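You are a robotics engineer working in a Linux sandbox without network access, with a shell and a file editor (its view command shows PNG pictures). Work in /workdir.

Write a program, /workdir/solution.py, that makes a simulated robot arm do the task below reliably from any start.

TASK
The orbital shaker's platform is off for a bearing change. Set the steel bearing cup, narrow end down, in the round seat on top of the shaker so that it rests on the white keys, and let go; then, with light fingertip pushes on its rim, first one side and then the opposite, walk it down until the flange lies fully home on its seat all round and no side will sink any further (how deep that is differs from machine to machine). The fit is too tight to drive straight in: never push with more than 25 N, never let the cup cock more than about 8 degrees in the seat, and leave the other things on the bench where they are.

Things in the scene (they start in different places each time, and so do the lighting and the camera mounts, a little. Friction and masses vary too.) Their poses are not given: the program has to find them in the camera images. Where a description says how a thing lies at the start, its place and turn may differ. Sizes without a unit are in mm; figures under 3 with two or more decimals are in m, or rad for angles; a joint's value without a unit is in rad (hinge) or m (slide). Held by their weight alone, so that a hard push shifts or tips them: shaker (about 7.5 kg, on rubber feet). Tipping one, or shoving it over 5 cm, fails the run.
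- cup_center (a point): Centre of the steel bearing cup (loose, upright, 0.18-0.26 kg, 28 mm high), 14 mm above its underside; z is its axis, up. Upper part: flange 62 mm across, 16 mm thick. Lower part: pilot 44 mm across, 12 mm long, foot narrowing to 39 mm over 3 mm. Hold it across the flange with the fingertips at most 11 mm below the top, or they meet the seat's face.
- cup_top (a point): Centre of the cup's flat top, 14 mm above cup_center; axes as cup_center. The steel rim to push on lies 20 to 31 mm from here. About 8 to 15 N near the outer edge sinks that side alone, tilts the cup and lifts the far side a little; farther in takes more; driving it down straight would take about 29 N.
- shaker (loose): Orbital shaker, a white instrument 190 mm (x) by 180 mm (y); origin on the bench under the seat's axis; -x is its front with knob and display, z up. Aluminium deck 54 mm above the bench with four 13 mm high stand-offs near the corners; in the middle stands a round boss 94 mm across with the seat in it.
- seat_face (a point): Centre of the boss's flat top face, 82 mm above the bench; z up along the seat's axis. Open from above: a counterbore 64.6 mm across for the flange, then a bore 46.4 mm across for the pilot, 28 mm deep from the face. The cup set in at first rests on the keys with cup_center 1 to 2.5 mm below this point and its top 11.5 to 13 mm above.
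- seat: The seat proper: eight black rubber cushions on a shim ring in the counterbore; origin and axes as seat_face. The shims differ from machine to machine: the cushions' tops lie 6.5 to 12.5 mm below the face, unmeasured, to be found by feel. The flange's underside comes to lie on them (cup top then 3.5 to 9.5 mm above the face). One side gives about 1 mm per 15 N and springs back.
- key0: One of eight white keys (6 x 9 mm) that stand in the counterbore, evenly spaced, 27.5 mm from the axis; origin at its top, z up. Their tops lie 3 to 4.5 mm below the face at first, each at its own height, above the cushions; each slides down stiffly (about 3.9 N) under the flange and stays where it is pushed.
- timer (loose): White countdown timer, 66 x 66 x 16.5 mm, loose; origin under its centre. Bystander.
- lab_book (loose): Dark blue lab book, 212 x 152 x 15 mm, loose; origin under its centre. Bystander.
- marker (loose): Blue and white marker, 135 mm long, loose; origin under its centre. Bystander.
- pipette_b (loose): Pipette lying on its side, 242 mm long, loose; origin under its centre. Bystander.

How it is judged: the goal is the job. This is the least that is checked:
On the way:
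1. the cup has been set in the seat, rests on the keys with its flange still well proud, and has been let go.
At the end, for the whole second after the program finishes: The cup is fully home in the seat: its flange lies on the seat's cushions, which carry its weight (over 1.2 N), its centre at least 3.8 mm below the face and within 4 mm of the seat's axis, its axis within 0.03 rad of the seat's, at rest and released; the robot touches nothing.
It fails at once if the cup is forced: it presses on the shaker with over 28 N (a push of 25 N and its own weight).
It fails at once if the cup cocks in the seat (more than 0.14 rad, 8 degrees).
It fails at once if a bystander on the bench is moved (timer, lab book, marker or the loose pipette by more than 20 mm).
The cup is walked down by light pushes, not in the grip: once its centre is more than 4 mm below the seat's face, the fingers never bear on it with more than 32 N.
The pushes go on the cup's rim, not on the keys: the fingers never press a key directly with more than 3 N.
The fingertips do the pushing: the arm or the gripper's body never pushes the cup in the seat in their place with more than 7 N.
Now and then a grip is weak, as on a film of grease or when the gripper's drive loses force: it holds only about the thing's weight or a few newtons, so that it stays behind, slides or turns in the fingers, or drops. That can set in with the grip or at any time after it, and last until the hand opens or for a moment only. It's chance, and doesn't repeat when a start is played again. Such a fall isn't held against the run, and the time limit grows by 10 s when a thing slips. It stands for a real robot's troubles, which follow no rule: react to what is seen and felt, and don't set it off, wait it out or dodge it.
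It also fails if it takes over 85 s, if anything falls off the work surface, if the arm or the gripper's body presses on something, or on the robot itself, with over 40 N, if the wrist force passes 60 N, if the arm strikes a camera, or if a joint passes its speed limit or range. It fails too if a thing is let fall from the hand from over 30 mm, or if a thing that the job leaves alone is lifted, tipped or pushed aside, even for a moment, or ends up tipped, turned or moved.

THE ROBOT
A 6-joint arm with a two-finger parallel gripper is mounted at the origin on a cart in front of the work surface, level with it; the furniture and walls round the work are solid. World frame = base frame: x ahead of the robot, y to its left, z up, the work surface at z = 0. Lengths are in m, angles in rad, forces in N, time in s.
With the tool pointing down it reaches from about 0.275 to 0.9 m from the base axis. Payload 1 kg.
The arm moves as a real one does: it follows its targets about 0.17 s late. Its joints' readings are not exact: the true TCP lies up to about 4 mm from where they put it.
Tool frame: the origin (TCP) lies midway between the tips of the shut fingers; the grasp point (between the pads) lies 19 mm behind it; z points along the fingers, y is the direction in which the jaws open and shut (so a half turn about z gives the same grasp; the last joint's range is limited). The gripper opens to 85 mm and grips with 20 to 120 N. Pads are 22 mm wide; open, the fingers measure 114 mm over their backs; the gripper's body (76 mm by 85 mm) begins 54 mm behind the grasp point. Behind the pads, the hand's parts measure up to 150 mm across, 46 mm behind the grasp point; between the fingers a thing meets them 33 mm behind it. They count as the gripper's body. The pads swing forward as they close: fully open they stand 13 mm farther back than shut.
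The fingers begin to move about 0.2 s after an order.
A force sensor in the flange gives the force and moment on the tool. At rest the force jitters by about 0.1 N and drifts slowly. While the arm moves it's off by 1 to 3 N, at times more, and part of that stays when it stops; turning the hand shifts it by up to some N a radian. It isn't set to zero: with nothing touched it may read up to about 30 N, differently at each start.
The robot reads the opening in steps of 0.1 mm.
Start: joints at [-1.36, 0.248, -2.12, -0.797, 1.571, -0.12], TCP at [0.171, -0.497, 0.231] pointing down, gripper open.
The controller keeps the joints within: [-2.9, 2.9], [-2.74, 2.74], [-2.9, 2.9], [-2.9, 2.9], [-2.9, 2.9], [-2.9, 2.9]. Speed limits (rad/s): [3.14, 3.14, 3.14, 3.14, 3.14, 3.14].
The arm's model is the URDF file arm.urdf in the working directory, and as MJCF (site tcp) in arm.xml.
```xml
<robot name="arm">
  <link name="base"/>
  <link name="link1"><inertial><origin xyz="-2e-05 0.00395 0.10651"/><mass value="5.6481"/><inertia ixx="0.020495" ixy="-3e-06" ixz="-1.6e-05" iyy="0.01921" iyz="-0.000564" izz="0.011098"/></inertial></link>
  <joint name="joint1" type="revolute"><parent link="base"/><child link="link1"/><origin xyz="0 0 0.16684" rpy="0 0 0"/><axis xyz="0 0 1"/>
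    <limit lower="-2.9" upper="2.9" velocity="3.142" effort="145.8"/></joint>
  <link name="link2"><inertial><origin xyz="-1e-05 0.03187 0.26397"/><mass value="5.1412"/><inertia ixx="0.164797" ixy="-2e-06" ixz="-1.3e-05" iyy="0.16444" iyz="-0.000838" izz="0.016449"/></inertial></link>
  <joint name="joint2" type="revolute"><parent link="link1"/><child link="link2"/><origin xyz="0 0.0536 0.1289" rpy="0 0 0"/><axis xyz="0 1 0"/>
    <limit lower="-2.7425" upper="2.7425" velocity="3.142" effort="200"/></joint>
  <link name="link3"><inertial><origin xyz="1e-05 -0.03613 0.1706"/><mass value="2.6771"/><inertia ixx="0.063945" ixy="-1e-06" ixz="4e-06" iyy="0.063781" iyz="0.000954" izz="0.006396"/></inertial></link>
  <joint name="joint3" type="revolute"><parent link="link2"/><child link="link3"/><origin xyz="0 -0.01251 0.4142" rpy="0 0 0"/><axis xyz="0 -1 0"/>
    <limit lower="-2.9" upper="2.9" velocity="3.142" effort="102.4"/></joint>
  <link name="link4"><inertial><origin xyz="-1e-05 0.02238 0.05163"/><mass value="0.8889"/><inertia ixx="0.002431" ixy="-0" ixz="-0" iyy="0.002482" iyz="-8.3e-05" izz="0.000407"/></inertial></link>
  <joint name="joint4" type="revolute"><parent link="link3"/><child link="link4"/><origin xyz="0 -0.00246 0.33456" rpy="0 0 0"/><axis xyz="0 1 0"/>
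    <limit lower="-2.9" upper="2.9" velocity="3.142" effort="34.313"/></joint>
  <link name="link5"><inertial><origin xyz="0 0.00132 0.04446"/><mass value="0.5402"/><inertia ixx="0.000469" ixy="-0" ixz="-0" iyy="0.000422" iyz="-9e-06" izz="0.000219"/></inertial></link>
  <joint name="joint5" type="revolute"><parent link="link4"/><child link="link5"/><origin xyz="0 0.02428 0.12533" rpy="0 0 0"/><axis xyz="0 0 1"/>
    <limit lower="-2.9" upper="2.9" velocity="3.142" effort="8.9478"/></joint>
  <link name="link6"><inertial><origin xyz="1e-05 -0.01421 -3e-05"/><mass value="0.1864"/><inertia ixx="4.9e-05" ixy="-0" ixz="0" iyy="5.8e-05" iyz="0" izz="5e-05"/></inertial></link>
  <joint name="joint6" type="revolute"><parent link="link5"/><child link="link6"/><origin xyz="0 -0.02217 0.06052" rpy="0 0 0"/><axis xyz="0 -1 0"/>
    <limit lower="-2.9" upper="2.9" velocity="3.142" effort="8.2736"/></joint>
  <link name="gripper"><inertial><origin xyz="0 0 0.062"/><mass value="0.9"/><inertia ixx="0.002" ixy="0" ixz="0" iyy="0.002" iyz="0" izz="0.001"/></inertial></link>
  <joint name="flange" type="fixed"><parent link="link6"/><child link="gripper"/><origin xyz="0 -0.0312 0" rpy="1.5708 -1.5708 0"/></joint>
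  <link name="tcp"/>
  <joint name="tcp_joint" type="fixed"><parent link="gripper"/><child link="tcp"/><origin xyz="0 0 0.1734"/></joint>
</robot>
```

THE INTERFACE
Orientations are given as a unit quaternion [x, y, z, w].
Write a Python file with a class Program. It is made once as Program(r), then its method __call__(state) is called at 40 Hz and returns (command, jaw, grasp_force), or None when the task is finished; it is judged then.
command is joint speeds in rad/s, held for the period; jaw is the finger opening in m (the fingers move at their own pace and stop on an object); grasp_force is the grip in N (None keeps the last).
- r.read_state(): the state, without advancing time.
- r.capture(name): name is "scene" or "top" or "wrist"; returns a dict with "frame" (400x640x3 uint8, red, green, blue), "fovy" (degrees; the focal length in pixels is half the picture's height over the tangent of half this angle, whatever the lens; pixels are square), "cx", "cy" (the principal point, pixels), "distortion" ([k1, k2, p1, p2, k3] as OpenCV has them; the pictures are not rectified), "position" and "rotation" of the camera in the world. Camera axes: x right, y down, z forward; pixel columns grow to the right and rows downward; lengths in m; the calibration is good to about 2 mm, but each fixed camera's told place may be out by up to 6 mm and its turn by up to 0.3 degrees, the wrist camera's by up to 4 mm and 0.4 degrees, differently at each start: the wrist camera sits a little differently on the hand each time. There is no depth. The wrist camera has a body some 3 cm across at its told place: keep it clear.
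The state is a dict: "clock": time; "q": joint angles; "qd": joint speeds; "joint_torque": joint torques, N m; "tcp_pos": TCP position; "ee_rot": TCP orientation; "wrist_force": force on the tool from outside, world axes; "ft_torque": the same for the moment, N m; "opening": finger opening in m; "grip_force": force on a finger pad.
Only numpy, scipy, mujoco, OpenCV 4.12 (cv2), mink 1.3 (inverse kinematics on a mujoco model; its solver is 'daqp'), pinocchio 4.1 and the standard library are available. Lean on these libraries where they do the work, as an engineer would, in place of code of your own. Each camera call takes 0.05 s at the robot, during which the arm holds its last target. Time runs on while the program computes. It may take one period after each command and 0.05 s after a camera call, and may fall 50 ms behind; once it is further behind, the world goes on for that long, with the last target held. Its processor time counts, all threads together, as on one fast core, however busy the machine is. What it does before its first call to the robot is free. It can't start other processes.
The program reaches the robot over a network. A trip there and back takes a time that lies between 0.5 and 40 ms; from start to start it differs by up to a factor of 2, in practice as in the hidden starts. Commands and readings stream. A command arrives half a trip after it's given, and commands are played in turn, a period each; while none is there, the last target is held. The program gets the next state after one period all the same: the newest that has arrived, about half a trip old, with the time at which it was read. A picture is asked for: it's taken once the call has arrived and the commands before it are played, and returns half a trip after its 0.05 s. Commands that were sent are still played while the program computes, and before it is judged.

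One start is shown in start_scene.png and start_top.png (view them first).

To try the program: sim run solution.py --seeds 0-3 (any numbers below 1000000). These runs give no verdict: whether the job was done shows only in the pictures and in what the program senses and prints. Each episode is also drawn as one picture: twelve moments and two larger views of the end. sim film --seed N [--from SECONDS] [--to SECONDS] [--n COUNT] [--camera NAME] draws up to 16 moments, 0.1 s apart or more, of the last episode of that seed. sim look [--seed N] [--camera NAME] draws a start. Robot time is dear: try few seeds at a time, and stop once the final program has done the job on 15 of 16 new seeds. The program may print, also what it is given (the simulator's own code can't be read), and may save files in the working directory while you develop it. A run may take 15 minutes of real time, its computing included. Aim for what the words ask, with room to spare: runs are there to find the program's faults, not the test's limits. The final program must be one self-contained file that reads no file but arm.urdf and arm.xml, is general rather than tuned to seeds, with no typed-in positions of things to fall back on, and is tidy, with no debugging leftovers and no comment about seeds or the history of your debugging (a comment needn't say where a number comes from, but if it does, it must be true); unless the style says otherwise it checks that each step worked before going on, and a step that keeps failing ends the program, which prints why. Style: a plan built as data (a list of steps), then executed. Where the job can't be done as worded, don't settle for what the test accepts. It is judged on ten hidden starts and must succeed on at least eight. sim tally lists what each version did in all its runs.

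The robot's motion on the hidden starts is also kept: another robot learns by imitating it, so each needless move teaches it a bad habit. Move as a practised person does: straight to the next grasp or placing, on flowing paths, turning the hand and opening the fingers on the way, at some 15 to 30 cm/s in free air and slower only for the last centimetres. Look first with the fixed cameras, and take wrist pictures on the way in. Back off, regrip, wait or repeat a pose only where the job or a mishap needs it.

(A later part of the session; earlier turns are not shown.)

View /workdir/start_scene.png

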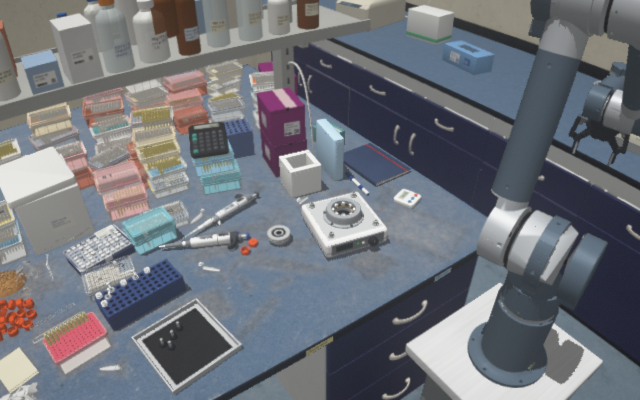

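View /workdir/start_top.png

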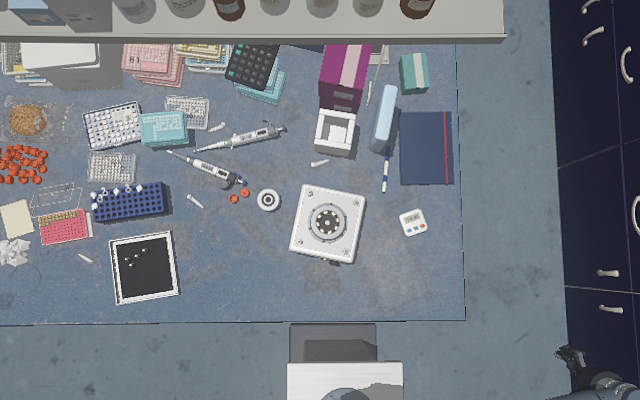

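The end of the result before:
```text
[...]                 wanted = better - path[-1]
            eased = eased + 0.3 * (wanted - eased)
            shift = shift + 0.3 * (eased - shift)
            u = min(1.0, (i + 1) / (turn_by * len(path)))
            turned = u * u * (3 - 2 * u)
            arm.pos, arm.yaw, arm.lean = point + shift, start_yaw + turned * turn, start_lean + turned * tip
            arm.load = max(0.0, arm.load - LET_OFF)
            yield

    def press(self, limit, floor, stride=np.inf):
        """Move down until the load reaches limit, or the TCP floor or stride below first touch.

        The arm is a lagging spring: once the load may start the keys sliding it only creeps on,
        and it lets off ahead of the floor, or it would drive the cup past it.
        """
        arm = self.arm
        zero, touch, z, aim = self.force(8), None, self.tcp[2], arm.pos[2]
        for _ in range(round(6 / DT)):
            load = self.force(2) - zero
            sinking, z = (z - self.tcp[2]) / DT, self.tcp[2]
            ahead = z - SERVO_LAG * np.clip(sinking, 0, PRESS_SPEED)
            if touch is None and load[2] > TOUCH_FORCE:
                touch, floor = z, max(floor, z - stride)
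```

```bash
cd /workdir && sim run solution.py --seeds 104-109
```

```text
seed 104: ran (57.51 s)
  peaks (forces smoothed over 0.04 s; joint_speed as a share of its limit): {'wrist_N': 20.37, 'joint_speed': 0.43}
  printed:
    The cup is home: top 5.3 mm above the face, 0.6 mm off centre, tilted 0.009 rad.
seed 105: ran (45.77 s)
  peaks (forces smoothed over 0.04 s; joint_speed as a share of its limit): {'wrist_N': 20.39, 'joint_speed': 0.26}
  printed:
    The cup is home: top 9.1 mm above the face, 0.5 mm off centre, tilted 0.005 rad.
seed 106: ran (60.92 s)
  peaks (forces smoothed over 0.04 s; joint_speed as a share of its limit): {'wrist_N': 20.3, 'joint_speed': 0.41}
  printed:
    The cup is home: top 4.7 mm above the face, 0.4 mm off centre, tilted 0.002 rad.
seed 107: ran (44.61 s)
  peaks (forces smoothed over 0.04 s; joint_speed as a share of its limit): {'wrist_N': 21.04, 'joint_speed': 0.26}
  printed:
    The cup is home: top 9.6 mm above the face, 0.6 mm off centre, tilted 0.011 rad.
seed 108: ran (47.21 s)
  peaks (forces smoothed over 0.04 s; joint_speed as a share of its limit): {'wrist_N': 20.24, 'joint_speed': 0.29}
  printed:
    The cup is home: top 9.2 mm above the face, 0.4 mm off centre, tilted 0.017 rad.
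seed 109: ran (42.59 s)
  peaks (forces smoothed over 0.04 s; joint_speed as a share of its limit): {'wrist_N': 20.31, 'joint_speed': 0.39}
  printed:
    The cup is home: top 8.9 mm above the face, 0.8 mm off centre, tilted 0.010 rad.
seed 104 drawn, picture: /workdir/pics/film_31_104.png
seed 105 drawn, picture: /workdir/pics/film_31_105.png
seed 106 drawn, picture: /workdir/pics/film_31_106.png
seed 107 drawn, picture: /workdir/pics/film_31_107.png
seed 108 drawn, picture: /workdir/pics/film_31_108.png
seed 109 drawn, picture: /workdir/pics/film_31_109.png
6 run
```

```bash
cd /workdir && cat devtail.py; echo -----; cat verify.py; echo -----; cat pl.py; ls
```

```text

import pickle, time, os
np.set_printoptions(precision=3,suppress=True,linewidth=170)
TILT=False
_P=Program
_cn=View.cup_near;_sn=View.seat_near
def cn(v,*a):
    p=_cn(v,*a);print('  cup',p and (p.centre/MM).round(1),p and p.axis[:2]);return p
def sn(v,pl):
    p=_sn(v,pl);print('  seat',p if p is None else (p/MM).round(1),'from',((pl-v.tcp)/MM).round());return p
VERB=False
if VERB:View.cup_near=cn;View.seat_near=sn
class Rec:
    def __init__(s,r): s.r=r;s.pics=[]
    def capture(s,n):
        c=s.r.capture(n);s.pics.append((n,s.r.read_state()['clock'],c));return c
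class Program(_P):
    def __init__(s,r):
        s.log=[];s.notes=[];s.msg=[];super().__init__(Rec(r))
    def press(s,limit,floor,stride=np.inf):
        t0=len(s.forces);zero=s.force(8);spot=s.arm.pos.copy()
        k=yield from super().press(limit,floor,stride);z=s.seat[2]
        if limit>10:
            side=len(s.notes)%2*2+len(s.notes)//2%2;s.notes.append((side,t0,len(s.forces),spot,zero,s.seat.copy()))
            m=f"{side}:{((k.touch or 0)-z)/MM:.1f}>{(k.bottom-z)/MM:.1f}@{(s.force(2)-zero)[2]:.0f}"
            if TILT:
                s.arm.load*=1;f=s.wrist_view().fit_rings(CUP_RINGS,Pose(at_height(s.seat,s.tcp[2]),UP),3*MM,.2,.3)
                m+=f"/{np.hypot(*f.axis[:2]):.3f}" if f else ''
            s.msg.append(m)
        else: print(f"{s.state['clock']:.1f} set",k.resisted,(s.tcp+hand_rotation(s.arm.yaw,s.arm.lean)@s.held.centre-s.seat)/MM,s.force(2)-zero,'held',s.held.centre/MM,s.held.axis)
        return k
    def reach(s):
        if s.state['clock']>1:print('reach',round(s.state['clock'],1),s.cup)
        yield from super().reach()
    def let_go(s):
        yield from super().let_go();print('rest',(s.cup.centre-s.seat)/MM,s.cup.axis)
    def withdraw(s):
        yield from super().withdraw()
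        c=s.wrist_view().cup_near(Pose(at_height(s.seat,s.tcp[2]-.045),UP),6*MM);print('end',c and ((c.centre-s.seat)/MM,c.axis))
    def __call__(s,st):
        o=super().__call__(st);s.log.append((st,s.arm.pos.copy(),s.arm.q.copy(),s.arm.target.copy(),s.arm.yaw))
        if o is None:
            print(' '.join(s.msg));pickle.dump((s.log,s.robot.pics,s.notes,s.camera_error,s.mount),open(f'/workdir/d/run_{time.time_ns()}.pkl','wb'))
        return o
-----

_Q=Program
class Program(_Q):
    def withdraw(s):
        yield from super().withdraw()
        a=s.cup;old=s.rim_spot
        s.rim_spot=lambda side,z:at_height(s.seat,z)+heading(s.arm.yaw+side*np.pi/2+np.pi/4)*.034
        for side in(0,2,1,3): yield from s.push(side,a.centre[2]+.5*MM,a.centre[2]-2*MM,np.inf)
        s.cup=a;yield from super().withdraw()
-----
import pickle,glob,sys
from solution import *
out=[]
for n in map(int,sys.argv[1:]):
    log,pics,notes,ce,tc=pickle.load(open(sorted(glob.glob('d/run*'))[n],'rb'))
    im=np.full((480,1700,3),255,np.uint8);X=lambda z:int((15.5-z)*130);Y=lambda f:int(440-f*16)
    for z in range(3,16):cv2.line(im,(X(z),0),(X(z),480),(225,)*3);cv2.putText(im,str(z),(X(z),470),0,.5,0)
    for f in range(0,30,5):cv2.line(im,(0,Y(f)),(1700,Y(f)),(225,)*3);cv2.putText(im,str(f),(0,Y(f)),0,.5,0)
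    for side,t0,t1,spot,zero,seat in notes:
        col=[(0,0,255),(0,160,0),(255,0,0),(0,0,0)][side];R=range(t0,min(t1+12,len(log)));F=[log[i][0]['wrist_force']-zero for i in R];Z=[(log[i][0]['tcp_pos'][2]-seat[2])/MM for i in R]
        cv2.polylines(im,[np.array([(X(z),Y(f[2])) for z,f in zip(Z,F)])],False,col,1,16)
        for z,f in zip(Z[:-10],F):cv2.circle(im,(X(z),Y(np.hypot(*f[:2]))),1,col,-1)
    out.append(im)
cv2.imwrite('m.png',np.vstack(out))
arm.urdf
arm.xml
cap.py
d
dev.py
devtail.py
id2.py
ident.py
inj1.py
inj2.py
inj3.py
inject.py
m.png
m2.png
pics
pl.py
probe.py
rep.py
solution.py
start_scene.png
start_top.png
t.py
t2.py
t3.py
tr.py
verify.py
vis.py
```

```bash
cd /workdir && cat solution.py devtail.py verify.py > dev.py && sim run dev.py --seeds 107-108 && python pl.py -2 -1
```

```text
seed 107: ran (58.33 s, 0.11 s of it while the program computed)
  peaks (forces smoothed over 0.04 s; joint_speed as a share of its limit): {'wrist_N': 21.04, 'joint_speed': 0.26}
  printed:
    8.0 set True [ 0.478 -0.291 12.967] [-1.175  0.246  4.669] held [  0.048  -0.141 -13.12 ] [-0.006  0.002 -1.   ]
    rest [ 0.234 -0.077 12.917] [-0.003  0.011  1.   ]
    end (array([ 0.533, -0.218,  9.503]), array([-0.004,  0.002,  1.   ]))
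    end (array([ 0.542, -0.209,  9.581]), array([-0.006,  0.004,  1.   ]))
    The cup is home: top 9.5 mm above the face, 0.6 mm off centre, tilted 0.007 rad.
    0:13.4>12.3@11 2:13.5>12.4@12 1:12.9>11.0@13 3:13.2>11.0@11 0:11.5>9.7@14 2:11.6>9.7@13 1:10.3>9.3@20 3:10.5>9.3@19 0:9.8>8.9@20 2:9.8>9.0@20 1:9.7>9.1@20 3:9.7>9.0@20 0:9.7>8.6@20 2:9.6>8.6@20 1:9.7>8.8@20 3:9.6>8.6@20
seed 108: ran (64.38 s, 0.17 s of it while the program computed)
  peaks (forces smoothed over 0.04 s; joint_speed as a share of its limit): {'wrist_N': 20.64, 'joint_speed': 0.29}
  printed:
    8.6 set True [ 0.342 -0.057 12.471] [-4.016 -1.179  6.95 ] held [  0.139  -0.056 -12.843] [-0.006 -0.001 -1.   ]
    rest [ 0.236  0.117 12.493] [-0.007  0.009  1.   ]
    end (array([0.372, 0.085, 9.155]), array([-0.009,  0.015,  1.   ]))
    end (array([0.35 , 0.101, 9.031]), array([-0.006,  0.008,  1.   ]))
    The cup is home: top 9.2 mm above the face, 0.4 mm off centre, tilted 0.018 rad.
    0:13.2>12.1@10 2:13.2>12.2@9 1:12.5>10.7@14 3:12.4>10.8@11 0:11.7>9.5@11 2:12.1>9.6@11 1:9.9>8.7@20 3:10.6>8.5@20 0:9.4>8.3@20 2:9.6>8.5@20 1:9.1>8.6@20 3:9.0>8.3@20 0:9.0>8.3@20 2:9.0>8.4@20 1:9.0>7.9@20 3:9.0>7.9@19 0:9.0>8.2@19 2:8.9>7.8@20
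seed 107 drawn, picture: /workdir/pics/film_33_107.png
seed 108 drawn, picture: /workdir/pics/film_33_108.png
2 run
```

View /workdir/m.png

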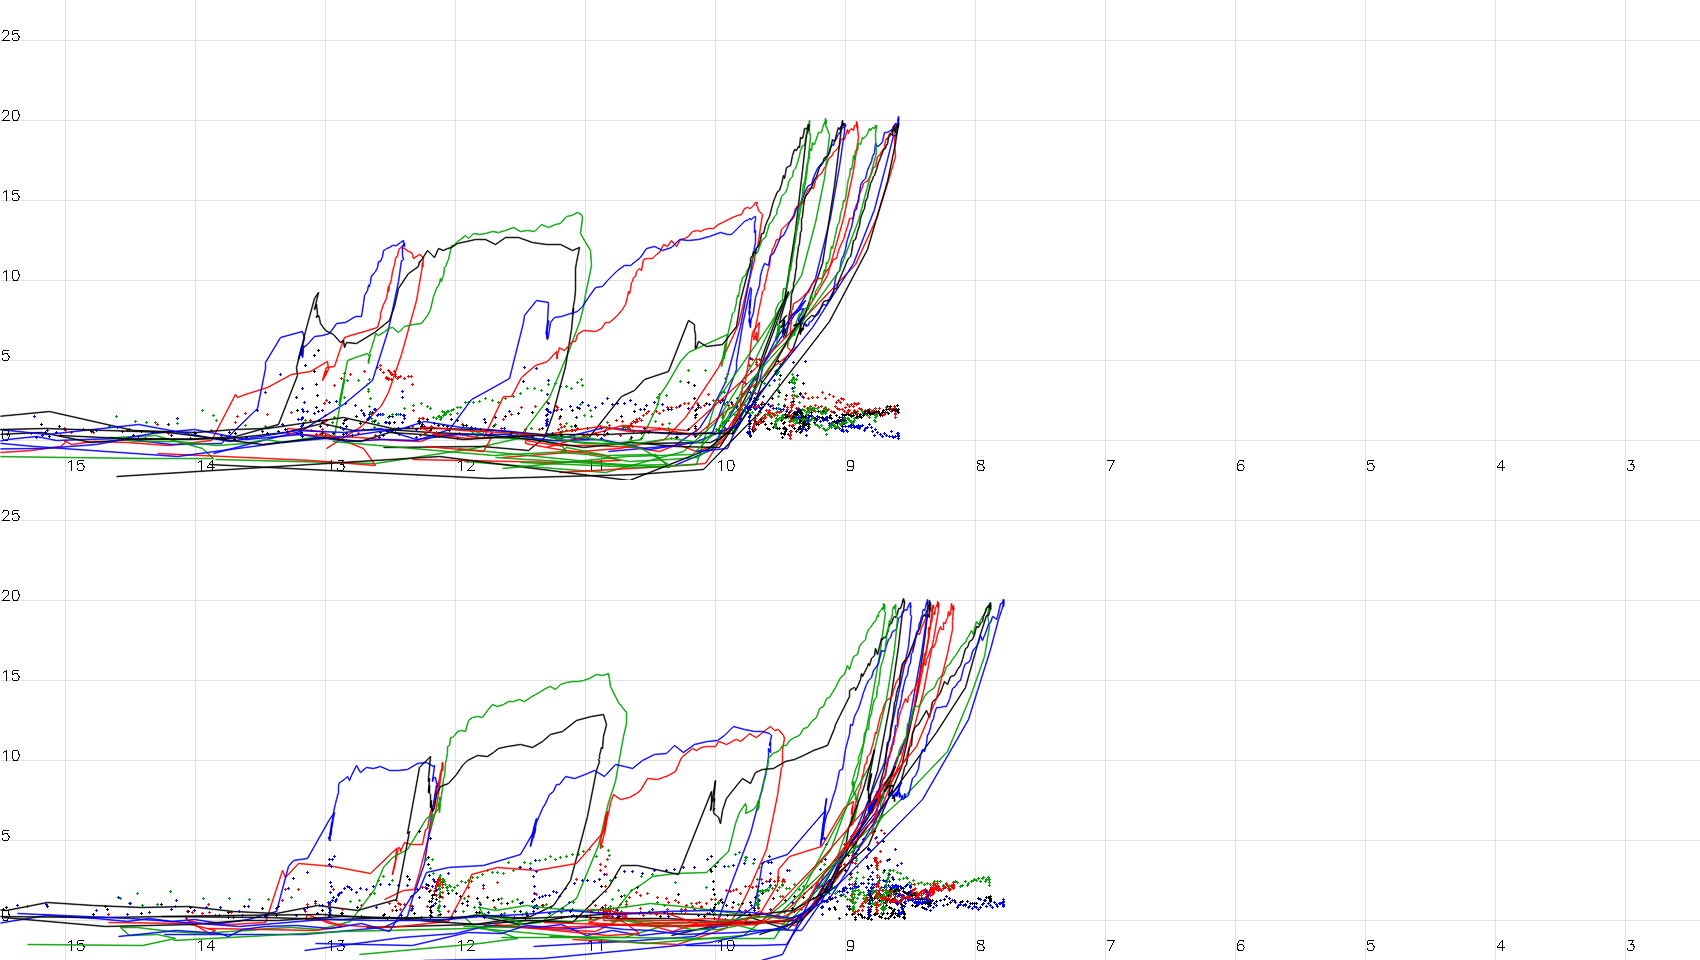

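```bash
cd /workdir && sim run solution.py --seeds 110-115
```

```text
seed 110: ran (52.98 s)
  peaks (forces smoothed over 0.04 s; joint_speed as a share of its limit): {'wrist_N': 20.26, 'joint_speed': 0.43}
  printed:
    The cup is home: top 6.1 mm above the face, 0.5 mm off centre, tilted 0.001 rad.
seed 111: ran (47.67 s)
  peaks (forces smoothed over 0.04 s; joint_speed as a share of its limit): {'wrist_N': 20.18, 'joint_speed': 0.52}
  printed:
    The cup is home: top 7.6 mm above the face, 0.4 mm off centre, tilted 0.002 rad.
seed 112: ran (59.07 s)
  peaks (forces smoothed over 0.04 s; joint_speed as a share of its limit): {'wrist_N': 20.84, 'joint_speed': 0.46}
  printed:
    The cup is home: top 7.4 mm above the face, 0.7 mm off centre, tilted 0.003 rad.
seed 113: ran (39.09 s)
  peaks (forces smoothed over 0.04 s; joint_speed as a share of its limit): {'wrist_N': 20.51, 'joint_speed': 0.32}
  printed:
    The cup is home: top 8.4 mm above the face, 0.3 mm off centre, tilted 0.006 rad.
seed 114: ran (43.44 s)
  peaks (forces smoothed over 0.04 s; joint_speed as a share of its limit): {'wrist_N': 20.65, 'joint_speed': 0.52}
  printed:
    The cup is home: top 8.2 mm above the face, 0.7 mm off centre, tilted 0.006 rad.
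seed 115: ran (42.06 s)
  peaks (forces smoothed over 0.04 s; joint_speed as a share of its limit): {'wrist_N': 20.26, 'joint_speed': 0.26}
  printed:
    The cup is home: top 10.0 mm above the face, 0.7 mm off centre, tilted 0.016 rad.
seed 110 drawn, picture: /workdir/pics/film_39_110.png
seed 111 drawn, picture: /workdir/pics/film_39_111.png
seed 112 drawn, picture: /workdir/pics/film_39_112.png
seed 113 drawn, picture: /workdir/pics/film_39_113.png
seed 114 drawn, picture: /workdir/pics/film_39_114.png
seed 115 drawn, picture: /workdir/pics/film_39_115.png
6 run
```

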